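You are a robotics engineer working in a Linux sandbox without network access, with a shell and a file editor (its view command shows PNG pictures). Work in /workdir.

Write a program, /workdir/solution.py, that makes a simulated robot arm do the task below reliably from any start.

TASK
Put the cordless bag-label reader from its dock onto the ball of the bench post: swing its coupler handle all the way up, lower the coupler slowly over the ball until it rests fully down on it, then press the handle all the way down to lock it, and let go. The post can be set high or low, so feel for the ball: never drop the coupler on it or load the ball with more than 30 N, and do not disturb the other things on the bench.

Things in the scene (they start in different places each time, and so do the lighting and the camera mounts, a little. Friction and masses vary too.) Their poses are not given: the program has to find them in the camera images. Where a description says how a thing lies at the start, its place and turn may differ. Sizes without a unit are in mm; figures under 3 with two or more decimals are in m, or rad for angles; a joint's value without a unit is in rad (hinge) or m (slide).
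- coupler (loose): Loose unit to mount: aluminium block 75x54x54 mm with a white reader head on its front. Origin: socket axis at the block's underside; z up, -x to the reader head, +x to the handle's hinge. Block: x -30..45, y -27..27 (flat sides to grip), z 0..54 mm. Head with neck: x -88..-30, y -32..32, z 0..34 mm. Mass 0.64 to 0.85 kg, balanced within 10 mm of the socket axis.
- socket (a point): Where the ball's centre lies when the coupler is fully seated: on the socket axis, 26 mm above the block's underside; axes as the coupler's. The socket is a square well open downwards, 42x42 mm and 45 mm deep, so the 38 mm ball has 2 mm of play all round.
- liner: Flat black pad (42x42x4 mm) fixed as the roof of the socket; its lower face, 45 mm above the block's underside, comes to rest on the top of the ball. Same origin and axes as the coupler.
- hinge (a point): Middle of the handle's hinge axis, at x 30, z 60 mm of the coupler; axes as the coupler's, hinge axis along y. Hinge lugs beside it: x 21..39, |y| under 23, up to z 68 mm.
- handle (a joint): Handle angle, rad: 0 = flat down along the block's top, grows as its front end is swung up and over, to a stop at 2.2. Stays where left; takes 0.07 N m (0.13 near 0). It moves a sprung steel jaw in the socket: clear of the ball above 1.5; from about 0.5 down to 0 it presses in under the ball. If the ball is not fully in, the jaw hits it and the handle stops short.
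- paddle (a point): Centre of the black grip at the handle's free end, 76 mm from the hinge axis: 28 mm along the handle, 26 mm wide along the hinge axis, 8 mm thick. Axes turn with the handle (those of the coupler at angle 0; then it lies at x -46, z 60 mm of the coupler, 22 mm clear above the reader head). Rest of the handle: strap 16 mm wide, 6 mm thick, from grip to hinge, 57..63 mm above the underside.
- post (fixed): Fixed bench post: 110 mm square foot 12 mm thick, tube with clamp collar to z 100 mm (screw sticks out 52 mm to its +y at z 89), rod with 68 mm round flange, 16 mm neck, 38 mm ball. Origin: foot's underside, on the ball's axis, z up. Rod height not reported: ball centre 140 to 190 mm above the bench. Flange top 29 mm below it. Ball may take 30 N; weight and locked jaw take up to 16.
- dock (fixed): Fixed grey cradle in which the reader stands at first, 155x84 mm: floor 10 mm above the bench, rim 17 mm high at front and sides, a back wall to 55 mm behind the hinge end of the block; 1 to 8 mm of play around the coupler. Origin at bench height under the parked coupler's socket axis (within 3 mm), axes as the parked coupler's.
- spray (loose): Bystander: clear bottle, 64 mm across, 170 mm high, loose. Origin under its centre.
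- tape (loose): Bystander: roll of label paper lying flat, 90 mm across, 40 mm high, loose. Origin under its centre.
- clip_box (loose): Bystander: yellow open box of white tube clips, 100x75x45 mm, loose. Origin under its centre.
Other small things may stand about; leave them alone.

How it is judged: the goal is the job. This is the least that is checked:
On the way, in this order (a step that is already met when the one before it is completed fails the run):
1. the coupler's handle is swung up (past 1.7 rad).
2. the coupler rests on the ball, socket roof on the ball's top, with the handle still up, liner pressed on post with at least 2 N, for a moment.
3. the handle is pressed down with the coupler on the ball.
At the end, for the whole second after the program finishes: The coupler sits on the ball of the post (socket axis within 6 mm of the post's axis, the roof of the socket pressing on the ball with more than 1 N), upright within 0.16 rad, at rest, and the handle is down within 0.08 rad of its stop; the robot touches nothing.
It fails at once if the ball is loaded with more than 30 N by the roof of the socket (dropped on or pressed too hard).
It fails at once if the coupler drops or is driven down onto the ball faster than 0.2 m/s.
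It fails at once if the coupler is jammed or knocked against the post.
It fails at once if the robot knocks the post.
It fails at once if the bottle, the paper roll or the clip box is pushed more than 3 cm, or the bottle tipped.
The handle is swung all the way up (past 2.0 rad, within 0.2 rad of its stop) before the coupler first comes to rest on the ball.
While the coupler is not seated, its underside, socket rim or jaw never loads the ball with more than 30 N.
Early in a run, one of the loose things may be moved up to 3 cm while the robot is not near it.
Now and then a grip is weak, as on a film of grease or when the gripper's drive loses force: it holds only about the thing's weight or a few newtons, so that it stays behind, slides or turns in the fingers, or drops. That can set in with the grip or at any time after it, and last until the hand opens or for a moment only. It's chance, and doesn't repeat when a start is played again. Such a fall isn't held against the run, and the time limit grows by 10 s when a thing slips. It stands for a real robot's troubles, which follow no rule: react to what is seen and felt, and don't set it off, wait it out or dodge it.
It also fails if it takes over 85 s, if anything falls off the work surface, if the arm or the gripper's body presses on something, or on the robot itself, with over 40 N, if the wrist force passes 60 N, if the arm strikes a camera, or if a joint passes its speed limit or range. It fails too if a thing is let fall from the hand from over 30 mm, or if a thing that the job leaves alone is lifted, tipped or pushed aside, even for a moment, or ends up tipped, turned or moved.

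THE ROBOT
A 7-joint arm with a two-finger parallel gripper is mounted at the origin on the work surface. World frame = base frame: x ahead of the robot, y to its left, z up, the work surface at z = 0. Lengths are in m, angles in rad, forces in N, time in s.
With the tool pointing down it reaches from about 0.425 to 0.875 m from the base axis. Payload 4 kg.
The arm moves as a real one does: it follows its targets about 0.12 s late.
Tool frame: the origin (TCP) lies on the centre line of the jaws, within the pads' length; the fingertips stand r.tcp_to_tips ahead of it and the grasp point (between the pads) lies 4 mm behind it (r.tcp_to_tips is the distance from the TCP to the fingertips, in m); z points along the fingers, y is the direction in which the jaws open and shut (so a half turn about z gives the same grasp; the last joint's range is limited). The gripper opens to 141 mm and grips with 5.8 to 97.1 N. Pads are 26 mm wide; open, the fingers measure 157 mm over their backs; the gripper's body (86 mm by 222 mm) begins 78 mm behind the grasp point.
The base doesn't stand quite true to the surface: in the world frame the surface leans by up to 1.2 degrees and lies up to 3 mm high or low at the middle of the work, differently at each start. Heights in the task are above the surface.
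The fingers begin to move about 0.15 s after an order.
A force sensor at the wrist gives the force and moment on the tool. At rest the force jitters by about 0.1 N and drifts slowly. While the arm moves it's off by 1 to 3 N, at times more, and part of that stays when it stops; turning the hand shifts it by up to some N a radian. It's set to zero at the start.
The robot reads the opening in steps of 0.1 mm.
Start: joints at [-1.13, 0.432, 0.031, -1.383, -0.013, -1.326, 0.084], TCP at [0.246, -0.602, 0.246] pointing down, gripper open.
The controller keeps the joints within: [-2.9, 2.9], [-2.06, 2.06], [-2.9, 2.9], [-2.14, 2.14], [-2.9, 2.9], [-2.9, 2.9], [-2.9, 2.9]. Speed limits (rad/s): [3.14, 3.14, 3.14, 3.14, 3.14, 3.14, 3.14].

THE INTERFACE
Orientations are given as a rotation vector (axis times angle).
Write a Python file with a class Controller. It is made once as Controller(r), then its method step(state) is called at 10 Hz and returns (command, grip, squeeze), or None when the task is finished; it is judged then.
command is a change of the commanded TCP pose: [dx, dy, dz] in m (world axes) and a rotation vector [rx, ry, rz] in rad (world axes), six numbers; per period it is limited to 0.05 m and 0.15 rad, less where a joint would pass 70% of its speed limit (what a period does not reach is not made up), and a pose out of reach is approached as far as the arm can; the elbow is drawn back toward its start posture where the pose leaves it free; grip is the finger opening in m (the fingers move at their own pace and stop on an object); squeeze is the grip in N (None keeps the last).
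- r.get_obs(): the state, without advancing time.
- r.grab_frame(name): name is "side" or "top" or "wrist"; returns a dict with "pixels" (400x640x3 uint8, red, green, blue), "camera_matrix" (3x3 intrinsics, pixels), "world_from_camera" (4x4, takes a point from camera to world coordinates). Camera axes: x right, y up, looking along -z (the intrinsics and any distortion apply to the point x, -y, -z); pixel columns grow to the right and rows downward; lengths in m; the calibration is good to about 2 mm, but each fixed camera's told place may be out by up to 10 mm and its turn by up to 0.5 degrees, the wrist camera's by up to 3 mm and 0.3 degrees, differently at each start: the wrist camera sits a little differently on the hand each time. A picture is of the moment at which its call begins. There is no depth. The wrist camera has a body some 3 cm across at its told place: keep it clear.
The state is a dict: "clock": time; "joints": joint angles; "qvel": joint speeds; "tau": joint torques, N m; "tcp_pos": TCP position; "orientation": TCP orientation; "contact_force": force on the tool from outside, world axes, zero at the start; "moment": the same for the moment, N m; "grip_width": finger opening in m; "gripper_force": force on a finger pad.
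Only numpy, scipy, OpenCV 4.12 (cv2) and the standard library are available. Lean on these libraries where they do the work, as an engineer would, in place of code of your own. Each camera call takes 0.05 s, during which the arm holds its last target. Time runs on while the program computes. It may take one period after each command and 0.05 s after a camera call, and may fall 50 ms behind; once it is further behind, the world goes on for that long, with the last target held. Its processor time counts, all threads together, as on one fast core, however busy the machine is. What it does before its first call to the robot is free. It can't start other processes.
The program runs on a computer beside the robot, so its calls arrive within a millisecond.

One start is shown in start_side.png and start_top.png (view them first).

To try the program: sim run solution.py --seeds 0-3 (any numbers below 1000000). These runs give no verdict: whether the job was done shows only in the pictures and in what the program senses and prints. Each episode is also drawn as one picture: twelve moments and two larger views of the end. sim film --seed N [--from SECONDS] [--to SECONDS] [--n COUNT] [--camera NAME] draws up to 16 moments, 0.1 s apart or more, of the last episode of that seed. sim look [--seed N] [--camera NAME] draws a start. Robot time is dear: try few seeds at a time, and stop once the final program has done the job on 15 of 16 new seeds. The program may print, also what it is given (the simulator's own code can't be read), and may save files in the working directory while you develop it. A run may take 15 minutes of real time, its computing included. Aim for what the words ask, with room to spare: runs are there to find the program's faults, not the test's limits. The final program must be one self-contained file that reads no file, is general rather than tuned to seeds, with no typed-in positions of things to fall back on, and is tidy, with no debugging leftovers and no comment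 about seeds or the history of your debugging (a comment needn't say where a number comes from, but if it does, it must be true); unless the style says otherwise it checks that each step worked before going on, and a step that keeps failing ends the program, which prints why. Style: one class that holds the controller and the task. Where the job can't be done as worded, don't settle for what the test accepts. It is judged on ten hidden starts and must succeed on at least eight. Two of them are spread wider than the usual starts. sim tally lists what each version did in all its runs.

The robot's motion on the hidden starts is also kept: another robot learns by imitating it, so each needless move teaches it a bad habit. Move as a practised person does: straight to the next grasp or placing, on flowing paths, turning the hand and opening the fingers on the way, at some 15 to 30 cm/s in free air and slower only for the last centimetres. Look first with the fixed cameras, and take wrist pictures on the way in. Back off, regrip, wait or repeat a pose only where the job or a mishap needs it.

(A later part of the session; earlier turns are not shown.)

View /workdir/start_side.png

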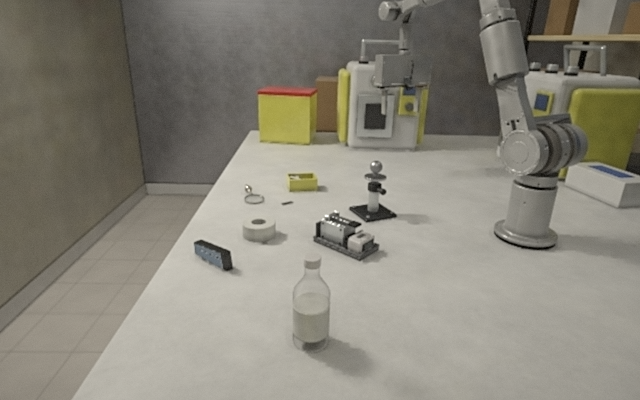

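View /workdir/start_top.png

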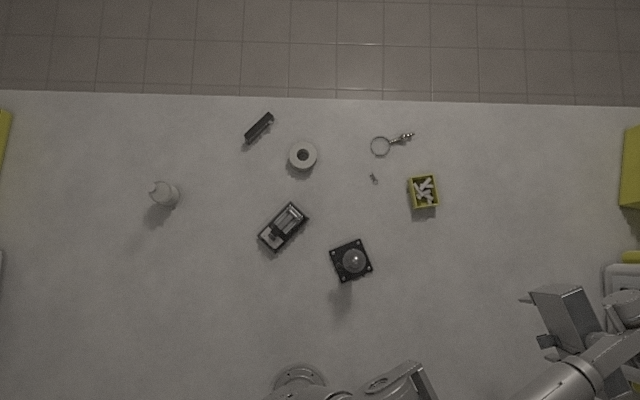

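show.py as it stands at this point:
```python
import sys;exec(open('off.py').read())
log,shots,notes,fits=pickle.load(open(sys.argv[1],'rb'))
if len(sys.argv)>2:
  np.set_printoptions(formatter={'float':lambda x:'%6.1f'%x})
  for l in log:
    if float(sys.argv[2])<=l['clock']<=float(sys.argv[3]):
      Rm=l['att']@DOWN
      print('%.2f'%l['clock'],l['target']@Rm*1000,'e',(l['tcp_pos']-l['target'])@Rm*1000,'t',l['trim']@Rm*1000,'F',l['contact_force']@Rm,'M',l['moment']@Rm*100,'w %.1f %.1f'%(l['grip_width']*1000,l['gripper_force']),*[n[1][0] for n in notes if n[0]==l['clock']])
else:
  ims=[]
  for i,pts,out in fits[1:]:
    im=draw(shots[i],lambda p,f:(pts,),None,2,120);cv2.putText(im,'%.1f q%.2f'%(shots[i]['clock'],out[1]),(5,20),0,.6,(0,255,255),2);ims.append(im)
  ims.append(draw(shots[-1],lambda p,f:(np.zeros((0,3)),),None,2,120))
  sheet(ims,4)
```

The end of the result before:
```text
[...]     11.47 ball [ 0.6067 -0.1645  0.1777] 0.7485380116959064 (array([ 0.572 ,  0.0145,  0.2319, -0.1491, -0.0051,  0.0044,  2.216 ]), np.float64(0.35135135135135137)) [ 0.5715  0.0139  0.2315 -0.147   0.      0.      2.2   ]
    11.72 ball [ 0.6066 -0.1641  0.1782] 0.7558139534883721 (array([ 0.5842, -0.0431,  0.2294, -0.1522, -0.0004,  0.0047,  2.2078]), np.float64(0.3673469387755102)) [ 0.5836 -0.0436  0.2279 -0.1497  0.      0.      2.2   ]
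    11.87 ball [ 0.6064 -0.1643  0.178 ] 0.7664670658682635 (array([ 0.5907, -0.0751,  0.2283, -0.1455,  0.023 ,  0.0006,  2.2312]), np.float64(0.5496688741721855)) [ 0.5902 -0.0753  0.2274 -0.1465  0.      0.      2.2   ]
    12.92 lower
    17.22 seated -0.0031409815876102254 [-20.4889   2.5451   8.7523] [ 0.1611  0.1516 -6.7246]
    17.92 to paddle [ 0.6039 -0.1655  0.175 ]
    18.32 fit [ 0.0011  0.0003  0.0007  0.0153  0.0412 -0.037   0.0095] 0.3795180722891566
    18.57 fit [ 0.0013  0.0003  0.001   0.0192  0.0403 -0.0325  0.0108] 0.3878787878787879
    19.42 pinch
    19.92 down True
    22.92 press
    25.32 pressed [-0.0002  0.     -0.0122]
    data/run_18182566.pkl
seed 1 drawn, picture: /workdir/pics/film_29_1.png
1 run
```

```bash
cd /workdir; f=data/run_18182566.pkl; python3 show.py $f; python3 show.py $f 4 26
```

View /workdir/pics/z.png

View /workdir/pics/film_29_1.png

```text
4.02 [ 477.9  216.0   77.1] e [   1.8   -4.0   13.3] t [   0.1    0.9   -2.4] F [   0.0    0.4   -0.7] M [  -2.9    0.1    0.9] w 57.0 0.0
4.12 [ 478.0  215.9   70.8] e [   1.6   -2.4    9.5] t [  -0.2    1.5   -2.7] F [   0.5    0.7    0.2] M [   2.6    2.5    0.8] w 47.1 0.0
4.22 [ 478.0  215.9   66.2] e [   1.2   -1.0    6.4] t [  -0.5    1.9   -3.0] F [   0.1    0.3   -0.2] M [   1.6    3.6    2.0] w 45.2 0.0
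4.32 [ 478.0  215.9   62.7] e [   0.9    0.2    4.2] t [  -0.7    2.1   -3.1] F [   0.5    0.6   -0.2] M [   2.4    3.4    1.4] w 45.1 0.0
4.42 [ 478.0  215.9   60.3] e [   0.0    1.7    2.6] t [  -0.9    2.1   -3.1] F [   0.4    0.5    0.1] M [   0.8    3.0    1.4] w 45.0 0.0
4.52 [ 478.0  215.9   60.3] e [  -1.1    4.0   -0.0] t [  -0.9    1.6   -2.9] F [   0.7    0.8   -0.1] M [   2.1    0.7    1.3] w 45.0 0.0 pinch
4.62 [ 478.0  215.9   60.3] e [  -1.0    2.8   -1.0] t [  -0.6    0.4   -2.7] F [   0.5    0.8    0.2] M [   2.4   -0.9    2.0] w 45.0 0.0
4.72 [ 478.0  215.9   60.3] e [  -1.8   -0.9   -1.5] t [  -0.3   -0.4   -2.5] F [  -0.7    0.2    0.1] M [  -6.0   12.0    3.0] w 42.0 0.0
4.82 [ 478.0  215.9   60.3] e [  -0.9   -2.4   -1.2] t [   0.2   -0.1   -2.0] F [   0.4    0.8    0.0] M [  36.6   27.6    1.8] w 29.6 1.8
4.92 [ 478.0  215.9   60.3] e [  -0.1   -2.3   -0.9] t [   0.2   -0.1   -2.0] F [  -1.2    0.9   -1.5] M [   1.7   32.6    3.0] w 25.8 5.8
5.02 [ 478.0  215.9   60.3] e [   0.6   -2.2   -0.6] t [   0.2   -0.1   -2.0] F [  -1.1    0.8   -1.3] M [   2.1   29.3    2.6] w 25.8 5.8 swing
5.12 [ 478.0  215.9   61.1] e [   0.9   -2.2   -1.0] t [   0.2   -0.1   -2.0] F [  -1.0    1.1   -1.6] M [   2.2   34.2    2.8] w 25.8 5.8
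5.22 [ 478.1  215.9   63.4] e [   1.0   -2.2   -2.4] t [   0.2   -0.1   -2.0] F [  -1.1    1.3   -1.6] M [   5.7   31.0    5.3] w 25.8 5.8
5.32 [ 478.4  215.9   67.1] e [   0.8   -2.2   -4.7] t [   0.2   -0.1   -2.0] F [  -0.9    1.3   -1.4] M [  13.2   27.3    4.9] w 25.8 5.8
5.42 [ 479.1  215.9   72.1] e [   0.3   -2.2   -7.1] t [   0.2   -0.1   -2.0] F [  -0.6    1.4   -2.6] M [  17.2   23.5    5.8] w 25.8 5.8
5.52 [ 480.4  215.9   78.1] e [  -0.4   -2.1   -7.9] t [   0.2   -0.1   -2.0] F [  -1.1    1.6   -1.5] M [  17.5   32.2    5.9] w 25.8 5.8
5.62 [ 482.5  215.9   85.0] e [  -0.9   -2.2   -8.1] t [   0.2   -0.1   -2.0] F [  -1.4    1.8   -2.0] M [  16.1   30.4    5.0] w 25.9 5.8
5.72 [ 485.6  215.9   92.4] e [  -1.7   -2.1   -8.2] t [   0.2   -0.1   -2.0] F [  -1.6    1.4   -2.4] M [  16.0   33.1    5.9] w 25.9 5.8
5.82 [ 489.8  215.9  100.0] e [  -2.7   -2.1   -8.2] t [   0.2   -0.1   -2.0] F [  -1.5    1.5   -2.2] M [  18.6   34.9    4.7] w 25.9 5.8
5.92 [ 495.2  215.9  107.7] e [  -3.9   -2.0   -8.1] t [   0.2   -0.1   -2.0] F [  -1.8    1.7   -2.0] M [  19.4   35.1    5.7] w 25.9 5.8
6.02 [ 501.7  215.9  115.0] e [  -5.2   -1.9   -7.7] t [   0.2   -0.1   -2.0] F [  -1.1    1.9   -2.1] M [  13.9   30.1    4.3] w 25.9 5.8
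6.12 [ 509.4  215.9  121.6] e [  -6.0   -1.8   -6.1] t [   0.2   -0.1   -2.0] F [   0.7    1.2   -3.8] M [  -1.1   -4.4    3.4] w 25.9 5.8
6.22 [ 518.1  215.9  127.3] e [  -6.8   -1.6   -3.8] t [   0.2   -0.1   -2.0] F [   0.1    1.3   -2.9] M [  -2.3    4.0    1.7] w 25.9 5.8
6.32 [ 527.5  215.9  131.8] e [  -8.5   -1.6   -3.1] t [   0.2   -0.1   -2.0] F [  -1.7    0.7   -2.4] M [   1.0   41.1    0.6] w 25.9 5.8
6.42 [ 537.3  215.8  135.0] e [  -9.2   -1.6   -2.4] t [   0.2   -0.1   -2.0] F [  -1.1    1.2   -2.0] M [   2.3   36.7    1.2] w 25.9 5.8
6.52 [ 547.3  215.8  136.9] e [  -9.5   -1.8   -1.6] t [   0.2   -0.1   -2.0] F [  -2.4    0.7   -0.5] M [   5.6   55.6    1.0] w 25.9 5.8
6.62 [ 557.1  215.8  137.5] e [  -9.0   -1.8   -0.1] t [   0.2   -0.1   -2.0] F [  -2.2    1.1    0.4] M [   0.9   53.3    1.1] w 25.9 5.8
6.72 [ 566.4  215.8  136.9] e [  -8.3   -1.8    1.2] t [   0.2   -0.1   -2.0] F [  -2.3   -0.2    1.6] M [   2.3   50.1    0.9] w 25.9 5.8
6.82 [ 575.0  215.8  135.4] e [  -7.5   -1.8    2.1] t [   0.2   -0.1   -2.0] F [  -1.7    1.2    0.6] M [   1.7   43.1    2.6] w 25.9 5.8
6.92 [ 582.7  215.8  133.2] e [  -6.6   -1.8    2.8] t [   0.2   -0.1   -2.0] F [  -2.1    1.2    1.5] M [   2.5   38.5    2.8] w 25.9 5.8
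7.02 [ 589.4  215.9  130.5] e [  -5.6   -1.8    3.2] t [   0.2   -0.1   -2.0] F [  -1.0    0.7    1.9] M [  -0.2   34.6    2.1] w 25.9 5.8
7.12 [ 594.9  215.9  127.8] e [  -4.5   -1.8    3.2] t [   0.2   -0.1   -2.0] F [  -1.8    1.7    2.3] M [   4.1   32.4    2.8] w 25.9 5.8
7.22 [ 599.2  215.9  125.3] e [  -3.3   -1.8    3.0] t [   0.2   -0.1   -2.0] F [  -0.8    1.5    1.5] M [   7.4   28.9    3.4] w 25.9 5.8
7.32 [ 602.3  215.9  123.2] e [  -2.2   -1.9    2.6] t [   0.2   -0.1   -2.0] F [  -0.9    1.0    2.0] M [  12.4   26.6    3.2] w 25.9 5.8
7.42 [ 604.2  215.9  121.8] e [  -1.1   -1.9    2.0] t [   0.2   -0.1   -2.0] F [  -0.9    1.7    1.6] M [  25.7   27.2    4.4] w 25.9 5.8
7.52 [ 604.9  215.9  121.3] e [   0.1   -2.1    1.1] t [   0.2   -0.1   -2.0] F [  -1.4    2.8    1.8] M [  46.8   33.2    2.2] w 25.9 5.8
7.62 [ 604.9  215.9  121.3] e [   0.9   -2.5    0.6] t [   0.2   -0.1   -2.0] F [  -3.5    3.1    4.0] M [  50.2   82.2    3.5] w 25.9 5.8
7.72 [ 604.9  215.9  121.3] e [   1.0   -2.5    0.5] t [   0.2   -0.1   -2.0] F [  -3.3    3.0    4.5] M [  51.0   84.1    2.3] w 25.9 5.8 open
7.82 [ 604.9  215.9  121.3] e [   1.1   -2.5    0.5] t [  -0.1    0.6   -2.2] F [  -3.5    2.6    5.0] M [  42.0   86.0    3.5] w 25.9 5.8
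7.92 [ 604.9  215.9  121.3] e [   2.4   -2.6    0.0] t [  -0.4    1.4   -2.3] F [  -0.0    0.6    0.0] M [   3.7   -1.8    0.3] w 29.0 0.0
8.02 [ 604.9  215.9  121.3] e [   2.3   -3.5   -0.3] t [  -1.1    2.1   -2.3] F [   0.2    0.9    0.5] M [  -0.1   -0.3    1.5] w 41.3 0.0
8.12 [ 598.9  215.9  121.2] e [   8.0   -3.0   -0.2] t [  -1.8    3.2   -2.2] F [   0.4    0.8    1.2] M [   1.0   -0.9    0.8] w 55.2 0.0
8.22 [ 586.9  215.9  120.9] e [  15.7   -2.6   -1.5] t [  -2.3    3.8   -2.2] F [   1.2    0.3   -1.1] M [  -9.2   -7.8    0.9] w 69.4 0.0
8.32 [ 569.1  215.9  118.6] e [  19.8   -0.0    0.4] t [  -2.5    4.1   -2.0] F [   0.1    0.8    0.2] M [   4.7   -2.2    1.5] w 75.2 0.0
8.42 [ 547.7  216.0  108.1] e [  24.1    1.6    8.4] t [  -2.5    4.1   -1.9] F [   1.1    0.9    2.2] M [   2.1   -3.9    2.0] w 75.9 0.0 fit
8.57 [ 535.6  210.3   89.9] e [  12.2    6.8   15.8] t [  -2.4    4.1   -1.8] F [  -1.1    3.9    1.4] M [  32.4   15.0    0.3] w 76.0 0.0
8.67 [ 530.4  209.2   73.3] e [   7.5    6.6   18.4] t [  -2.4    3.8   -1.7] F [  -0.4    1.3   -1.6] M [   4.9    1.5    1.1] w 76.0 0.0 fit
8.82 [ 527.8  210.6   60.4] e [   1.4    5.1   15.2] t [  -2.3    3.5   -1.6] F [   0.2    0.4    1.2] M [   3.4    3.3    2.4] w 76.0 0.0
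8.92 [ 527.4  210.4   50.6] e [   0.4    3.9   13.6] t [  -2.3    3.0   -1.8] F [  -1.2    1.0   -0.5] M [   0.9    4.8    0.9] w 76.0 0.0
9.02 [ 527.3  210.3   43.3] e [  -0.5    2.3   10.1] t [  -2.2    2.6   -2.0] F [  -0.1    0.2   -0.9] M [   0.5    3.8    1.5] w 76.0 0.0
9.12 [ 527.3  210.3   37.8] e [  -0.7    1.2    7.3] t [  -2.1    2.3   -2.1] F [  -0.2    0.6    0.0] M [   0.9    1.6    1.6] w 76.0 0.0
9.22 [ 527.3  210.2   33.7] e [  -0.6    0.5    5.3] t [  -2.0    2.1   -2.2] F [   0.3    0.9    0.2] M [   1.5    1.4    0.3] w 76.0 0.0
9.32 [ 527.3  210.2   30.7] e [  -0.5    0.1    3.9] t [  -1.9    2.0   -2.2] F [  -0.0    1.0   -0.3] M [   0.0    1.8    1.3] w 76.0 0.0
9.42 [ 527.3  210.2   29.4] e [  -0.4   -0.1    2.0] t [  -1.8    1.9   -2.2] F [  -0.1    0.9   -0.3] M [   0.4    3.8    0.9] w 76.0 0.0
9.52 [ 527.3  210.2   29.4] e [  -0.3   -0.1    0.5] t [  -1.6    2.0   -2.2] F [   0.1    0.8    0.1] M [   1.4    2.2    1.0] w 76.0 0.0 grasp
9.62 [ 527.3  210.2   29.4] e [  -0.4   -0.2    0.0] t [  -1.6    2.0   -2.3] F [   0.1    1.0    0.3] M [   1.2    2.8    2.6] w 76.0 0.0
9.72 [ 527.3  210.2   29.4] e [  -0.7   -0.3   -0.3] t [  -1.4    2.1   -2.3] F [   0.3    0.8    0.3] M [   2.0    2.2    1.5] w 72.9 0.0
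9.82 [ 527.3  210.2   29.4] e [  -0.9   -0.4   -0.5] t [  -1.2    2.2   -2.2] F [   0.1    0.9    0.3] M [   2.3    1.8    0.7] w 60.6 0.0
9.92 [ 527.3  210.2   29.4] e [  -1.0   -0.2   -0.7] t [  -1.2    2.2   -2.2] F [  -0.2    1.1    1.4] M [  26.5    5.7    0.7] w 53.7 60.0
10.02 [ 527.3  210.2   29.4] e [  -1.0   -0.2   -0.7] t [  -1.2    2.2   -2.2] F [  -0.3    1.2    0.4] M [  23.5    6.3   -0.0] w 53.7 60.0 carry
10.12 [ 527.2  210.2   35.4] e [  -1.0   -0.2   -6.6] t [  -0.9    2.2   -2.0] F [   0.3    0.8   -5.9] M [   6.5   -1.6    0.9] w 53.7 60.0
10.22 [ 527.2  210.2   47.4] e [  -2.8   -0.9  -15.9] t [  -0.7    2.3   -1.9] F [   0.8    0.6   -9.3] M [   7.7    5.8    0.5] w 53.7 60.0
10.32 [ 527.1  210.2   65.4] e [  -2.5   -1.2  -22.0] t [  -0.4    2.4   -1.6] F [   0.7   -0.2   -8.6] M [  -0.2   15.7    2.4] w 53.7 60.0
10.42 [ 527.0  210.2   89.4] e [  -0.6   -0.4  -27.1] t [  -0.3    2.4   -1.5] F [   0.1    0.9   -8.4] M [   5.1    9.9    1.4] w 53.7 60.0
10.52 [ 526.9  210.2  117.4] e [  -0.3   -0.3  -31.8] t [  -0.2    2.4   -1.6] F [   0.6   -0.5   -8.4] M [   2.5   15.4    1.1] w 53.7 60.0
10.62 [ 526.7  210.1  145.4] e [   0.1   -0.1  -32.7] t [  -0.2    2.4   -1.6] F [   0.9    0.8   -7.7] M [   1.8   11.9    1.5] w 53.7 60.0
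10.72 [ 526.8  209.5  173.4] e [   0.2    0.6  -32.7] t [  -0.2    2.5   -1.6] F [  -0.5    0.3   -6.5] M [   3.2   11.6    0.2] w 53.7 60.0
10.82 [ 528.1  204.7  200.9] e [  -1.2    5.1  -32.3] t [  -0.2    2.5   -1.6] F [  -1.7    2.6   -6.9] M [  13.6   18.8    1.5] w 53.7 60.0
10.92 [ 531.6  193.1  226.0] e [  -3.4   13.1  -30.2] t [  -0.2    2.4   -1.6] F [  -0.1    3.1   -5.7] M [  25.3   22.4    1.8] w 53.7 60.0
11.02 [ 537.4  173.8  245.0] e [  -5.8   21.9  -24.4] t [  -0.2    2.4   -1.7] F [  -1.1    2.4   -5.4] M [  27.5   21.8    2.5] w 53.7 60.0
11.12 [ 544.9  149.2  255.7] e [  -7.4   28.3  -15.7] t [  -0.3    2.4   -1.6] F [  -0.0    2.1   -4.5] M [  20.5   18.7    2.4] w 53.7 60.0
11.22 [ 553.0  122.7  259.6] e [  -8.1   30.8   -7.8] t [  -0.3    2.4   -1.6] F [  -0.2    2.2   -4.7] M [   9.9   15.1    1.4] w 53.7 60.0 ball
11.37 [ 563.8   93.7  254.9] e [  -8.8   21.8    3.5] t [  -0.3    2.4   -1.6] F [  -1.4   -0.2   -4.4] M [ -20.1   38.2   -1.3] w 53.7 60.0
11.47 [ 573.9   65.9  252.4] e [ -11.6   30.4    4.5] t [  -0.4    2.6   -1.5] F [   0.4    0.6   -7.5] M [   1.7   19.8    0.9] w 53.7 60.0 ball
11.62 [ 583.4   39.4  251.7] e [  -9.4   21.9    2.3] t [  -0.4    2.7   -1.6] F [  -0.1   -2.5   -7.2] M [ -40.1   -3.1    1.3] w 53.7 60.0
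11.72 [ 592.7   12.9  251.3] e [ -10.2   28.2    1.9] t [  -0.4    2.8   -1.6] F [   0.5   -0.3   -6.8] M [   3.6   10.5    1.4] w 53.7 60.0 ball
11.87 [ 601.8  -13.3  250.7] e [  -8.2   24.1    2.1] t [  -0.4    2.9   -1.6] F [  -0.1    0.7   -5.9] M [  -1.5    3.2    2.0] w 53.7 60.0 ball
12.02 [ 608.6  -33.2  249.0] e [  -6.3   15.8    3.0] t [  -0.4    3.0   -1.7] F [   2.1   -1.7   -6.3] M [ -25.2    1.3    0.3] w 53.7 60.0
12.12 [ 613.6  -48.1  246.9] e [  -5.6   18.2    3.2] t [  -0.5    3.2   -1.8] F [   0.5    1.6   -7.5] M [   5.2   11.4    2.0] w 53.7 60.0
12.22 [ 617.3  -59.0  244.3] e [  -3.8   15.8    3.6] t [  -0.5    3.2   -1.8] F [   1.0    1.3   -6.0] M [   4.3    7.4    1.5] w 53.7 60.0
12.32 [ 620.0  -66.9  241.2] e [  -3.3   10.2    3.8] t [  -0.6    3.1   -1.9] F [   0.6    0.4   -7.3] M [  -1.2    7.8    1.6] w 53.7 60.0
12.42 [ 621.8  -72.1  237.5] e [  -3.1    2.9    4.2] t [  -0.6    3.1   -1.9] F [  -0.1   -2.1   -6.2] M [ -29.2    9.4   -1.0] w 53.7 60.0
12.52 [ 622.6  -74.5  233.3] e [  -1.3    2.2    4.7] t [  -0.5    3.7   -1.9] F [  -0.4    0.8   -6.3] M [  -1.6   13.8    0.2] w 53.7 60.0
12.62 [ 622.8  -75.0  229.6] e [   1.5    2.0    5.6] t [  -0.5    4.0   -1.8] F [   0.2    0.5   -6.7] M [  -4.3   15.7    1.3] w 53.7 60.0
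12.72 [ 622.8  -75.0  226.8] e [   3.2    2.5    5.7] t [  -0.9    3.7   -2.1] F [   0.2    0.5   -5.9] M [   4.0    6.5    1.3] w 53.7 60.0
12.82 [ 622.8  -75.0  226.3] e [   1.9    2.7    2.5] t [  -1.7    3.1   -2.7] F [   0.3    1.0   -7.3] M [   3.4   15.4    1.5] w 53.7 60.0
12.92 [ 622.8  -75.0  226.3] e [   0.6    2.1    0.1] t [  -2.3    2.3   -3.1] F [   0.3    1.0   -6.7] M [   3.8   15.8    1.4] w 53.7 60.0 lower
13.02 [ 622.8  -75.0  224.3] e [  -0.2    1.1    0.5] t [  -2.5    1.6   -3.1] F [  -0.0    0.3   -6.6] M [  -0.2   15.3    1.4] w 53.7 60.0
13.12 [ 622.8  -75.0  222.3] e [  -0.7   -0.1    0.8] t [  -2.4    1.3   -2.7] F [   0.0    1.1   -6.8] M [   2.6   15.3    0.2] w 53.7 60.0
13.22 [ 622.8  -75.0  220.3] e [  -0.9   -0.9    1.4] t [  -2.2    1.4   -2.2] F [   0.3    0.3   -6.3] M [  -1.7   15.9    0.2] w 53.7 60.0
13.32 [ 622.8  -75.0  218.3] e [  -0.7   -0.7    2.3] t [  -2.0    1.6   -1.9] F [   0.1    1.2   -6.7] M [   2.2   15.6    2.6] w 53.7 60.0
13.42 [ 622.8  -75.0  216.3] e [  -0.5   -0.4    3.1] t [  -1.8    1.8   -1.9] F [  -0.0    0.6   -6.7] M [   0.9   15.2    0.9] w 53.7 60.0
13.52 [ 622.8  -75.0  214.3] e [  -0.2   -0.2    3.4] t [  -1.6    1.9   -2.1] F [   0.0    1.0   -6.5] M [   1.1   13.9    1.8] w 53.7 60.0
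13.62 [ 622.8  -75.0  212.3] e [  -0.2   -0.0    2.9] t [  -1.6    2.0   -2.4] F [  -0.2    0.6   -7.0] M [   1.8   14.8    0.5] w 53.7 60.0
13.72 [ 622.8  -75.0  210.3] e [  -0.2    0.0    2.4] t [  -1.5    2.0   -2.5] F [  -0.4    0.6   -7.2] M [   2.5   15.1    0.3] w 53.7 60.0
13.82 [ 622.8  -75.0  208.3] e [  -0.1    0.0    2.1] t [  -1.5    2.0   -2.5] F [   0.5    0.6   -7.3] M [   2.1   15.2    1.7] w 53.7 60.0
13.92 [ 622.8  -75.0  206.3] e [  -0.1    0.0    2.0] t [  -1.4    2.0   -2.4] F [  -0.2    0.9   -6.8] M [   2.1   15.4    1.6] w 53.7 60.0
14.02 [ 622.8  -75.0  204.3] e [  -0.4   -0.1    2.1] t [  -1.4    2.0   -2.3] F [  -1.2    0.7   -5.2] M [   2.8   28.1    2.8] w 53.7 56.2
14.12 [ 622.8  -75.0  202.3] e [  -0.4   -0.0    2.0] t [  -1.3    2.0   -2.2] F [  -0.9    0.7   -6.7] M [   2.5   39.8    0.7] w 53.7 60.0
14.22 [ 622.8  -75.0  200.3] e [  -0.7   -0.1    2.1] t [  -1.2    2.0   -2.1] F [  -2.0    0.7   -6.0] M [   2.5   68.8    1.7] w 53.7 60.0
14.32 [ 622.8  -75.0  198.3] e [  -1.0   -0.2    2.1] t [  -1.0    2.1   -2.0] F [  -3.6    0.7   -5.8] M [   1.6   95.6    0.9] w 53.7 60.0
14.42 [ 622.8  -75.0  196.3] e [  -1.1   -0.2    2.0] t [  -0.7    2.1   -1.9] F [  -4.9    0.7   -6.0] M [   1.8  126.9   -0.1] w 53.7 60.0
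14.52 [ 622.8  -75.0  194.3] e [  -1.2   -0.2    2.1] t [  -0.4    2.1   -1.8] F [  -6.1    1.0   -5.4] M [   2.6  155.4    0.3] w 53.7 60.0
14.62 [ 622.8  -75.0  192.3] e [  -1.3   -0.2    2.1] t [  -0.1    2.2   -1.7] F [  -6.4    1.1   -5.3] M [   0.6  170.5    1.4] w 53.7 60.0
14.72 [ 622.8  -75.0  190.3] e [  -1.4   -0.2    2.1] t [   0.3    2.2   -1.6] F [  -7.2    0.7   -4.7] M [   3.2  186.4    0.5] w 53.7 60.0
14.82 [ 622.8  -75.0  188.5] e [  -1.5   -0.2    1.9] t [   0.7    2.3   -1.6] F [  -7.9    0.5   -4.9] M [   1.3  203.1    1.7] w 53.7 60.0
14.92 [ 622.8  -75.0  187.1] e [  -1.5   -0.2    1.6] t [   1.1    2.3   -1.5] F [  -8.8    1.1   -4.6] M [   1.4  220.1    2.4] w 53.7 60.0
< truncated lines 108-110 >
....3] w 53.7 60.0
15.32 [ 622.8  -75.0  183.7] e [  -1.8   -0.3    0.4] t [   3.0    2.6   -1.4] F [ -11.9    1.1   -4.1] M [   3.6  292.5    1.0] w 53.7 60.0
15.42 [ 622.8  -75.0  183.2] e [  -1.8   -0.3    0.2] t [   3.5    2.7   -1.4] F [ -12.5    0.6   -3.2] M [   2.8  312.0    0.3] w 53.7 60.0
15.52 [ 622.8  -75.0  182.7] e [  -1.8   -0.3   -0.0] t [   4.1    2.8   -1.4] F [ -13.5    0.9   -3.2] M [   3.1  329.4    0.8] w 53.7 60.0
15.62 [ 622.8  -75.0  182.2] e [  -1.9   -0.3   -0.2] t [   4.6    2.9   -1.4] F [ -14.5    0.6   -3.0] M [   2.4  346.9   -1.2] w 53.7 60.0
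15.72 [ 622.8  -75.0  181.7] e [  -1.9   -0.3   -0.5] t [   5.2    2.9   -1.4] F [ -15.1    1.0   -3.0] M [   3.5  362.3   -0.8] w 53.7 60.0
15.82 [ 622.8  -75.0  181.2] e [  -2.0   -0.3   -0.7] t [   5.8    3.0   -1.4] F [ -15.7    1.0   -3.0] M [   7.9  372.6    0.1] w 53.7 60.0
15.92 [ 622.8  -75.0  180.7] e [  -2.0   -0.4   -0.9] t [   6.3    3.1   -1.4] F [ -16.1    1.4   -2.5] M [  10.5  380.6   -0.8] w 53.7 60.0
16.02 [ 622.8  -75.0  180.2] e [  -2.1   -0.6   -1.2] t [   6.9    3.2   -1.4] F [ -16.5    1.1   -2.2] M [  11.7  388.0    0.8] w 53.7 60.0
16.12 [ 622.8  -75.0  179.7] e [  -2.1   -0.7   -1.4] t [   7.6    3.4   -1.4] F [ -16.9    1.1   -2.4] M [  14.3  391.9   -1.2] w 53.7 60.0
16.22 [ 622.8  -75.0  179.2] e [  -2.2   -0.9   -1.6] t [   7.6    3.5   -1.4] F [ -17.3    1.0   -2.2] M [  15.9  401.2   -1.1] w 53.7 60.0
16.32 [ 622.8  -75.0  178.7] e [  -2.2   -0.9   -1.4] t [   7.5    3.7   -1.4] F [ -18.0    1.9   -1.7] M [  20.6  420.5   -0.4] w 53.7 60.0
16.42 [ 622.8  -75.0  178.2] e [  -2.2   -1.0   -1.0] t [   7.5    3.9   -1.4] F [ -18.9    2.0   -1.3] M [  28.1  441.6   -1.0] w 53.7 60.0
16.52 [ 622.8  -75.0  177.7] e [  -2.2   -1.0   -0.6] t [   7.5    4.1   -1.4] F [ -20.0    2.0   -1.4] M [  31.2  458.3   -0.8] w 53.7 60.0
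16.62 [ 622.8  -75.0  177.2] e [  -2.2   -1.2   -0.5] t [   7.5    4.3   -1.4] F [ -19.7    2.3   -1.3] M [  30.9  458.1   -1.5] w 53.7 60.0
16.72 [ 622.8  -75.0  176.7] e [  -2.2   -1.4   -0.4] t [   7.4    4.5   -1.4] F [ -19.8    2.0   -1.3] M [  27.3  456.3   -0.0] w 53.7 60.0
16.82 [ 622.8  -75.0  176.2] e [  -2.3   -1.5   -0.4] t [   7.4    4.9   -1.4] F [ -20.0    1.5   -1.3] M [  18.4  455.2   -0.6] w 53.7 60.0
16.92 [ 622.8  -75.0  175.7] e [  -2.3   -1.6   -0.3] t [   7.3    5.2   -1.4] F [ -19.5    1.1   -1.3] M [   8.5  453.6    2.0] w 53.7 60.0
17.02 [ 622.8  -75.0  175.2] e [  -2.3   -1.6   -0.3] t [   7.3    5.6   -1.4] F [ -19.6    0.7   -1.4] M [   1.6  451.3    1.1] w 53.7 60.0
17.12 [ 622.8  -75.0  174.7] e [  -2.4   -1.6   -0.2] t [   7.2    5.9   -1.4] F [ -19.6    0.5   -0.8] M [  -4.4  451.4   -0.1] w 53.7 60.0
17.22 [ 622.8  -75.0  174.2] e [  -2.4   -1.6    0.2] t [   7.2    6.3   -1.4] F [ -20.4    0.5    2.1] M [  -1.5  465.8    1.2] w 53.7 60.0 seated
17.32 [ 622.8  -75.0  174.2] e [  -2.4   -1.6    0.2] t [   7.2    6.3   -1.4] F [ -20.8    0.6    4.1] M [  -2.5  476.6   -0.6] w 53.7 60.0
17.42 [ 622.8  -75.0  174.2] e [  -2.4   -1.6    0.2] t [   7.2    6.3   -1.4] F [ -21.2    0.8    4.6] M [   0.0  482.0   -0.8] w 53.7 60.0
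17.52 [ 622.8  -75.0  174.2] e [  -2.4   -1.6    0.2] t [   7.2    6.3   -1.4] F [ -21.1    0.6    5.1] M [   0.3  487.7   -0.2] w 53.7 60.0
17.62 [ 622.8  -75.0  174.2] e [  -2.4   -1.6    0.2] t [   7.1    6.7   -1.4] F [ -21.6    0.7    5.8] M [  -1.6  492.6   -0.8] w 53.7 60.0
17.72 [ 622.8  -75.0  174.2] e [   7.4   -1.1    0.8] t [   7.1    7.0   -1.4] F [   3.1   -0.9    1.3] M [ -28.7  -19.2    1.3] w 56.8 0.0
17.82 [ 622.8  -75.0  174.2] e [  10.7    6.8    0.7] t [   4.8    7.4   -1.7] F [   0.4    0.4   -1.8] M [  -3.9    1.6    1.7] w 69.1 0.1
17.92 [ 622.8  -75.0  174.2] e [  10.0    7.9   -0.2] t [   1.6    5.3   -1.9] F [   1.0    1.0   -0.5] M [   2.4   -1.4    1.6] w 75.2 0.0 to paddle
18.02 [ 623.5  -74.4  180.1] e [   4.1    5.0   -6.2] t [  -1.4    2.9   -1.8] F [   0.3    1.0   -0.9] M [   3.3   -1.0    2.3] w 75.9 0.0
18.12 [ 625.0  -73.2  192.0] e [  -0.6    0.9  -12.9] t [  -2.4    1.7   -1.8] F [   1.2    0.6   -0.6] M [   0.3   -2.2    1.3] w 76.0 0.0
18.22 [ 628.6  -71.7  209.5] e [  -6.7   -3.5  -19.8] t [  -2.5    1.5   -1.8] F [  -0.3   -1.3   -0.5] M [ -20.0    8.7    1.1] w 76.0 0.0
18.32 [ 637.6  -70.6  231.6] e [ -11.7   -3.7  -24.1] t [  -2.4    1.6   -1.8] F [  -0.1    1.6   -0.9] M [   2.2    8.5    0.4] w 76.0 0.0 fit
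18.47 [ 651.5  -70.1  247.6] e [ -13.9   -2.8  -15.0] t [  -2.3    1.7   -1.8] F [   0.4    0.9   -1.1] M [   3.6   -0.8    2.4] w 76.0 0.0
18.57 [ 665.2  -70.1  255.9] e [ -16.9   -2.2   -7.9] t [  -2.3    1.8   -1.9] F [  -0.7    0.1    1.6] M [   0.6    2.5    2.2] w 76.0 0.0 fit
18.72 [ 676.5  -70.3  260.2] e [ -12.1   -1.5   -1.0] t [  -2.3    1.9   -2.1] F [   0.4    0.2    0.3] M [   1.4   -1.0    1.6] w 76.0 0.0
18.82 [ 685.3  -70.6  262.2] e [ -12.5   -1.3    0.3] t [  -2.2    2.1   -2.5] F [   0.1    0.3    0.2] M [   1.6   -0.1    0.7] w 72.9 0.0
18.92 [ 691.9  -70.8  263.4] e [ -10.2   -1.3    1.0] t [  -2.0    2.3   -2.9] F [   0.2    0.5    0.4] M [   0.6    0.8    1.2] w 60.6 0.0
19.02 [ 696.8  -71.1  264.1] e [  -7.7   -1.4    0.4] t [  -1.7    2.6   -3.3] F [   0.1    0.7    0.0] M [   2.2    0.1    0.1] w 51.4 0.0
19.12 [ 700.5  -71.3  264.7] e [  -5.6   -0.8   -0.6] t [  -1.4    2.9   -3.6] F [  -0.1    0.5   -0.4] M [   0.8   -0.1    1.5] w 50.2 0.0
19.22 [ 703.3  -71.4  265.1] e [  -3.8    0.3   -1.3] t [  -1.2    3.2   -3.6] F [   0.4    0.6    0.0] M [   2.3   -1.0    2.4] w 50.1 0.0
19.32 [ 703.6  -71.4  265.2] e [  -1.1    0.8   -1.4] t [  -1.1    3.1   -3.4] F [   0.9    0.7   -0.1] M [   3.7   -1.4    1.7] w 50.0 0.0
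19.42 [ 703.6  -71.4  265.2] e [  -0.1    1.0   -1.2] t [  -1.0    2.9   -3.1] F [   0.3    0.8   -0.2] M [   2.9    1.6    1.5] w 50.0 0.0 pinch
19.52 [ 703.6  -71.4  265.2] e [   0.2    0.9   -0.8] t [  -1.0    2.6   -2.7] F [   0.2    0.6   -0.0] M [   1.3    3.1    1.6] w 50.0 0.0
19.62 [ 703.6  -71.4  265.2] e [   0.3    0.6   -0.5] t [  -1.1    2.3   -2.5] F [  -0.0    0.7   -0.0] M [   1.0    1.1   -0.5] w 47.0 0.0
19.72 [ 703.6  -71.4  265.2] e [   0.3    0.4   -0.4] t [  -1.2    2.1   -2.3] F [  -0.2    0.7    0.1] M [   1.8    2.5    1.7] w 34.6 0.0
19.82 [ 703.6  -71.4  265.2] e [   0.4   -0.2   -0.4] t [  -1.3    2.0   -2.2] F [   0.4   -0.1    0.0] M [ -16.2   -3.4    4.2] w 25.9 5.8
19.92 [ 703.6  -71.4  265.2] e [   0.5   -0.3   -0.4] t [  -1.3    2.0   -2.2] F [   0.3    0.1    0.0] M [ -10.7   -6.6    5.1] w 25.9 5.8 down
20.02 [ 702.4  -71.4  266.1] e [   1.6   -0.3   -1.3] t [  -1.3    2.0   -2.2] F [   0.3    0.2    0.0] M [ -10.8   -4.4    4.5] w 25.9 5.8
20.12 [ 701.0  -71.5  267.2] e [   3.1   -0.2   -2.4] t [  -1.3    2.0   -2.2] F [   0.2    0.3   -0.0] M [ -12.0   -4.8    3.1] w 25.9 5.8
20.22 [ 698.6  -71.6  269.0] e [   4.6   -0.1   -3.1] t [  -1.3    2.0   -2.2] F [   0.1    0.7   -1.0] M [  -9.7   -4.0    4.2] w 25.9 5.8
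20.32 [ 695.3  -71.7  271.2] e [   5.7    0.0   -3.3] t [  -1.3    2.0   -2.2] F [   0.3    0.4   -1.7] M [  -9.6   -4.5    3.3] w 25.9 5.8
20.42 [ 691.0  -71.9  273.8] e [   6.6    0.3   -2.9] t [  -1.3    2.0   -2.2] F [   1.8    0.7   -0.7] M [ -13.5  -28.3    5.4] w 25.9 5.8
20.52 [ 685.9  -72.1  276.4] e [   7.5    1.0   -2.4] t [  -1.3    2.0   -2.2] F [   2.2    0.5    1.0] M [ -14.9  -43.7    5.0] w 25.9 5.8
20.62 [ 679.9  -72.4  279.1] e [   7.8    1.2   -2.2] t [  -1.3    2.0   -2.2] F [   1.4    0.1    0.3] M [  -2.7  -39.2    2.7] w 25.9 5.8
20.72 [ 673.0  -72.8  281.4] e [   8.2    0.7   -1.8] t [  -1.3    2.0   -2.2] F [   4.2    0.3    2.2] M [  -2.6  -84.3    5.4] w 25.9 5.8
20.82 [ 665.4  -73.2  283.4] e [   8.8    0.5   -0.6] t [  -1.3    2.0   -2.2] F [   4.1    0.7    3.8] M [   8.3  -95.1    1.7] w 25.8 5.8
20.92 [ 657.2  -73.6  284.6] e [   9.7    1.0    0.3] t [  -1.3    2.0   -2.2] F [   3.8   -0.1    5.4] M [  -5.4  -97.8    2.4] w 25.8 5.8
21.02 [ 648.5  -74.1  285.1] e [  10.2    1.7    1.3] t [  -1.3    2.0   -2.2] F [   3.7    0.5    6.7] M [  -6.8  -85.6    1.9] w 25.8 5.8
21.12 [ 639.5  -74.7  284.7] e [  10.4    2.2    2.4] t [  -1.3    2.0   -2.2] F [   2.8    1.1    6.7] M [  -0.7  -69.8    1.8] w 25.8 5.8
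21.22 [ 630.4  -75.2  283.3] e [  10.3    2.7    3.5] t [  -1.3    2.0   -2.2] F [   1.5    0.7    6.8] M [   1.8  -49.9    1.0] w 25.8 5.8
21.32 [ 621.3  -75.7  280.9] e [  10.0    3.3    4.5] t [  -1.3    2.0   -2.2] F [   0.7    0.4    6.8] M [   1.7  -33.9    2.3] w 25.6 5.8
21.42 [ 612.6  -76.3  277.5] e [   9.3    3.5    5.4] t [  -1.3    2.0   -2.2] F [   0.4    1.4    6.6] M [  12.2  -12.8    1.4] w 25.5 5.8
21.52 [ 605.6  -76.4  273.3] e [   6.6    3.2    5.8] t [  -1.3    2.0   -2.2] F [  -0.2    1.3    4.1] M [   9.4   -2.6    3.5] w 25.4 5.8
21.62 [ 599.2  -76.5  268.6] e [   4.9    2.8    5.9] t [  -1.3    2.0   -2.2] F [  -1.0    0.9    4.0] M [  13.8   10.5    3.4] w 25.2 5.8
21.72 [ 593.4  -76.6  263.3] e [   5.0    2.2    5.9] t [  -1.3    2.0   -2.2] F [  -0.7    1.3    4.1] M [  20.9   12.8    3.9] w 25.1 5.8
21.82 [ 588.3  -76.7  257.6] e [   4.7    1.5    5.9] t [  -1.3    2.0   -2.2] F [  -0.8    1.8    3.6] M [  24.1   16.7    4.4] w 25.1 5.8
21.92 [ 583.9  -76.8  251.7] e [   4.7    1.1    6.3] t [  -1.3    2.0   -2.2] F [  -0.9    1.7    3.7] M [  32.9   -2.4    6.4] w 24.4 20.0
22.02 [ 580.2  -76.9  245.7] e [   4.1    0.7    6.5] t [  -1.3    2.0   -2.2] F [  -0.9    2.0    3.3] M [  32.7    1.1    6.8] w 24.4 20.0
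22.12 [ 577.3  -76.9  239.8] e [   3.3    0.2    6.4] t [  -1.3    2.0   -2.2] F [  -0.5    2.2    2.8] M [  28.1    3.1    6.9] w 24.4 20.0
22.22 [ 575.1  -77.0  234.2] e [   2.5   -0.1    6.1] t [  -1.3    2.0   -2.2] F [  -0.4    1.8    3.3] M [  23.6    4.8    5.5] w 24.4 20.0
22.32 [ 573.4  -77.0  228.9] e [   1.9   -0.3    5.7] t [  -1.3    2.0   -2.2] F [  -0.3    0.8    2.8] M [  15.8    4.4    3.9] w 24.4 20.0
22.42 [ 572.2  -77.0  224.2] e [   1.3   -0.4    5.4] t [  -1.3    2.0   -2.2] F [  -0.6    0.9    2.4] M [  12.5    5.1    3.0] w 24.4 20.0
22.52 [ 571.5  -77.1  220.2] e [   1.0   -0.3    5.4] t [  -1.3    2.0   -2.2] F [  -0.8    0.7    2.8] M [   9.3    4.6    2.7] w 24.4 20.0
22.62 [ 571.0  -77.1  216.9] e [   0.7   -0.3    5.5] t [  -1.3    2.0   -2.2] F [  -0.5    1.1    2.7] M [   7.1    3.3    2.2] w 24.4 20.0
22.72 [ 570.8  -77.1  214.4] e [   0.6   -0.3    5.1] t [  -1.3    2.0   -2.2] F [  -0.7    0.6    2.5] M [   7.3    5.0    3.8] w 24.4 20.0
22.82 [ 570.6  -77.1  212.9] e [   0.0   -0.2    3.5] t [  -1.3    2.0   -2.2] F [  -1.3    0.8    2.8] M [   5.4   22.0    2.9] w 24.4 20.0
22.92 [ 570.6  -77.1  212.3] e [  -0.5   -0.2    1.7] t [  -1.3    2.0   -2.2] F [  -2.0    1.2    2.8] M [   5.7   39.1    3.9] w 24.4 20.0 press
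23.02 [ 570.6  -77.1  211.3] e [  -0.6   -0.2    1.4] t [  -1.3    2.0   -2.2] F [  -3.0    1.5    3.2] M [   8.4   54.3    5.3] w 24.4 20.0
23.12 [ 570.6  -77.1  210.3] e [  -0.7   -0.2    1.2] t [  -1.3    2.0   -2.2] F [  -3.7    1.3    3.0] M [   7.9   68.4    5.0] w 24.4 20.0
23.22 [ 570.6  -77.1  209.3] e [  -0.8   -0.2    1.0] t [  -1.3    2.0   -2.2] F [  -3.8    1.1    3.2] M [  11.6   80.7    7.1] w 24.4 20.0
23.32 [ 570.6  -77.1  208.3] e [  -0.9   -0.2    0.9] t [  -1.3    2.0   -2.2] F [  -5.0    1.1    3.4] M [  10.1   94.4    3.4] w 24.4 20.0
23.42 [ 570.6  -77.1  207.3] e [  -1.0   -0.2    0.9] t [  -1.3    2.0   -2.2] F [  -5.1    1.5    3.4] M [  14.1  100.9    6.4] w 24.4 20.1
23.52 [ 570.6  -77.1  206.3] e [  -1.2   -0.3    0.8] t [  -1.3    2.0   -2.2] F [  -5.0    1.5    3.2] M [  16.8  104.7    4.5] w 24.4 20.1
23.62 [ 570.6  -77.1  205.3] e [  -1.3   -0.2    0.8] t [  -1.3    2.0   -2.2] F [  -5.4    1.3    3.4] M [  12.8  107.2    2.7] w 24.4 20.0
23.72 [ 570.6  -77.1  204.3] e [  -1.4   -0.3    0.7] t [  -1.3    2.0   -2.2] F [  -5.8    1.3    3.1] M [  16.1  110.8    4.9] w 24.4 20.1
23.82 [ 570.6  -77.1  203.3] e [  -1.5   -0.3    0.8] t [  -1.3    2.0   -2.2] F [  -6.3    1.5    5.5] M [  20.8  124.2    5.7] w 24.4 21.2
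23.92 [ 570.6  -77.1  202.3] e [  -1.6   -0.4    1.4] t [  -1.3    2.0   -2.2] F [  -7.3    1.7    8.2] M [  27.6  144.4    7.2] w 24.4 22.6
24.02 [ 570.6  -77.1  201.3] e [  -0.6   -0.5    1.6] t [  -1.3    2.0   -2.2] F [  -3.3    1.5    4.1] M [  10.7   82.1    2.7] w 24.4 21.7
24.12 [ 570.6  -77.1  200.3] e [  -0.1   -0.6    1.4] t [  -1.3    2.0   -2.2] F [  -3.6    1.1    4.4] M [  13.1   85.5    5.6] w 24.6 21.9
24.22 [ 570.6  -77.1  199.3] e [  -0.1   -0.6    1.2] t [  -1.3    2.0   -2.2] F [  -3.9    1.5    4.2] M [  14.8   84.9    5.9] w 24.6 22.8
24.32 [ 570.6  -77.1  198.3] e [  -0.0   -0.5    1.2] t [  -1.3    2.0   -2.2] F [  -3.6    0.7    4.5] M [  13.1   84.1    5.8] w 24.6 22.0
24.42 [ 570.6  -77.1  197.3] e [   0.1   -0.3    1.2] t [  -1.3    2.0   -2.2] F [  -3.5    1.3    4.3] M [  12.3   79.6    4.9] w 24.6 21.6
24.52 [ 570.6  -77.1  196.3] e [   0.3   -0.1    1.2] t [  -1.3    2.0   -2.2] F [  -3.1    1.6    3.8] M [  14.3   74.6    6.6] w 24.6 21.6
24.62 [ 570.6  -77.1  195.3] e [   0.3    0.1    1.1] t [  -1.3    2.0   -2.2] F [  -3.1    1.4    3.8] M [  15.6   69.7    5.8] w 24.7 21.5
24.72 [ 570.6  -77.1  194.3] e [   0.3    0.1    1.1] t [  -1.3    2.0   -2.2] F [  -3.0    1.8    3.8] M [  16.5   67.7    5.9] w 24.7 21.4
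24.82 [ 570.6  -77.1  193.3] e [   0.3    0.2    1.2] t [  -1.3    2.0   -2.2] F [  -3.5    1.6    5.5] M [  17.9   68.7    6.8] w 24.7 22.6
24.92 [ 570.6  -77.1  192.3] e [   0.5    0.2    1.5] t [  -1.3    2.0   -2.2] F [  -3.4    1.6    5.8] M [  17.3   68.4    5.7] w 24.7 22.9
25.02 [ 570.6  -77.1  191.3] e [   0.6    0.2    1.6] t [  -1.3    2.0   -2.2] F [  -2.9    1.2    5.7] M [  16.7   62.7    5.2] w 24.7 22.9
25.12 [ 570.6  -77.1  190.3] e [   0.6    0.2    1.6] t [  -1.3    2.0   -2.2] F [  -3.4    1.4    6.7] M [  17.6   63.1    5.8] w 24.7 23.3
25.22 [ 570.6  -77.1  189.3] e [   0.6    0.2    2.2] t [  -1.3    2.0   -2.2] F [  -5.1    2.0   10.6] M [  25.6   84.7    6.7] w 24.7 24.9
25.32 [ 570.6  -77.1  188.3] e [   0.6    0.2    3.0] t [  -1.3    2.0   -2.2] F [  -6.4    2.1   14.4] M [  27.6  101.8    7.6] w 24.7 26.8 pressed
25.42 [ 570.6  -77.1  188.3] e [   0.5    0.1    2.8] t [  -1.3    2.0   -2.2] F [  -8.0    2.1   16.4] M [  31.7  116.7    7.9] w 24.7 28.0
25.52 [ 570.6  -77.1  188.3] e [   0.5    0.1    2.8] t [  -1.4    2.0   -3.0] F [  -8.2    2.2   17.6] M [  33.5  122.6    7.9] w 24.7 28.6
25.62 [ 570.6  -77.1  188.3] e [   0.9   -0.3    2.3] t [  -1.6    1.9   -3.8] F [  -5.2    0.8   16.6] M [ -14.8  117.2    5.9] w 27.7 8.5
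25.72 [ 570.6  -77.1  188.3] e [   1.4   -5.2    2.1] t [  -1.8    2.0   -4.5] F [  -3.5   -0.5   16.4] M [  -1.9   76.2    7.8] w 40.0 8.3
25.82 [ 570.6  -77.1  194.3] e [   1.5  -10.1   -3.8] t [  -2.3    3.6   -5.1] F [  -0.7   -3.2   12.9] M [ -45.5   -5.0   -1.7] w 54.0 6.3
25.92 [ 570.6  -77.1  206.3] e [   2.2   -8.9  -15.1] t [  -2.6    5.7   -5.6] F [   4.2   -2.6    1.7] M [ -43.3  -56.3   -2.8] w 59.3 0.9
```

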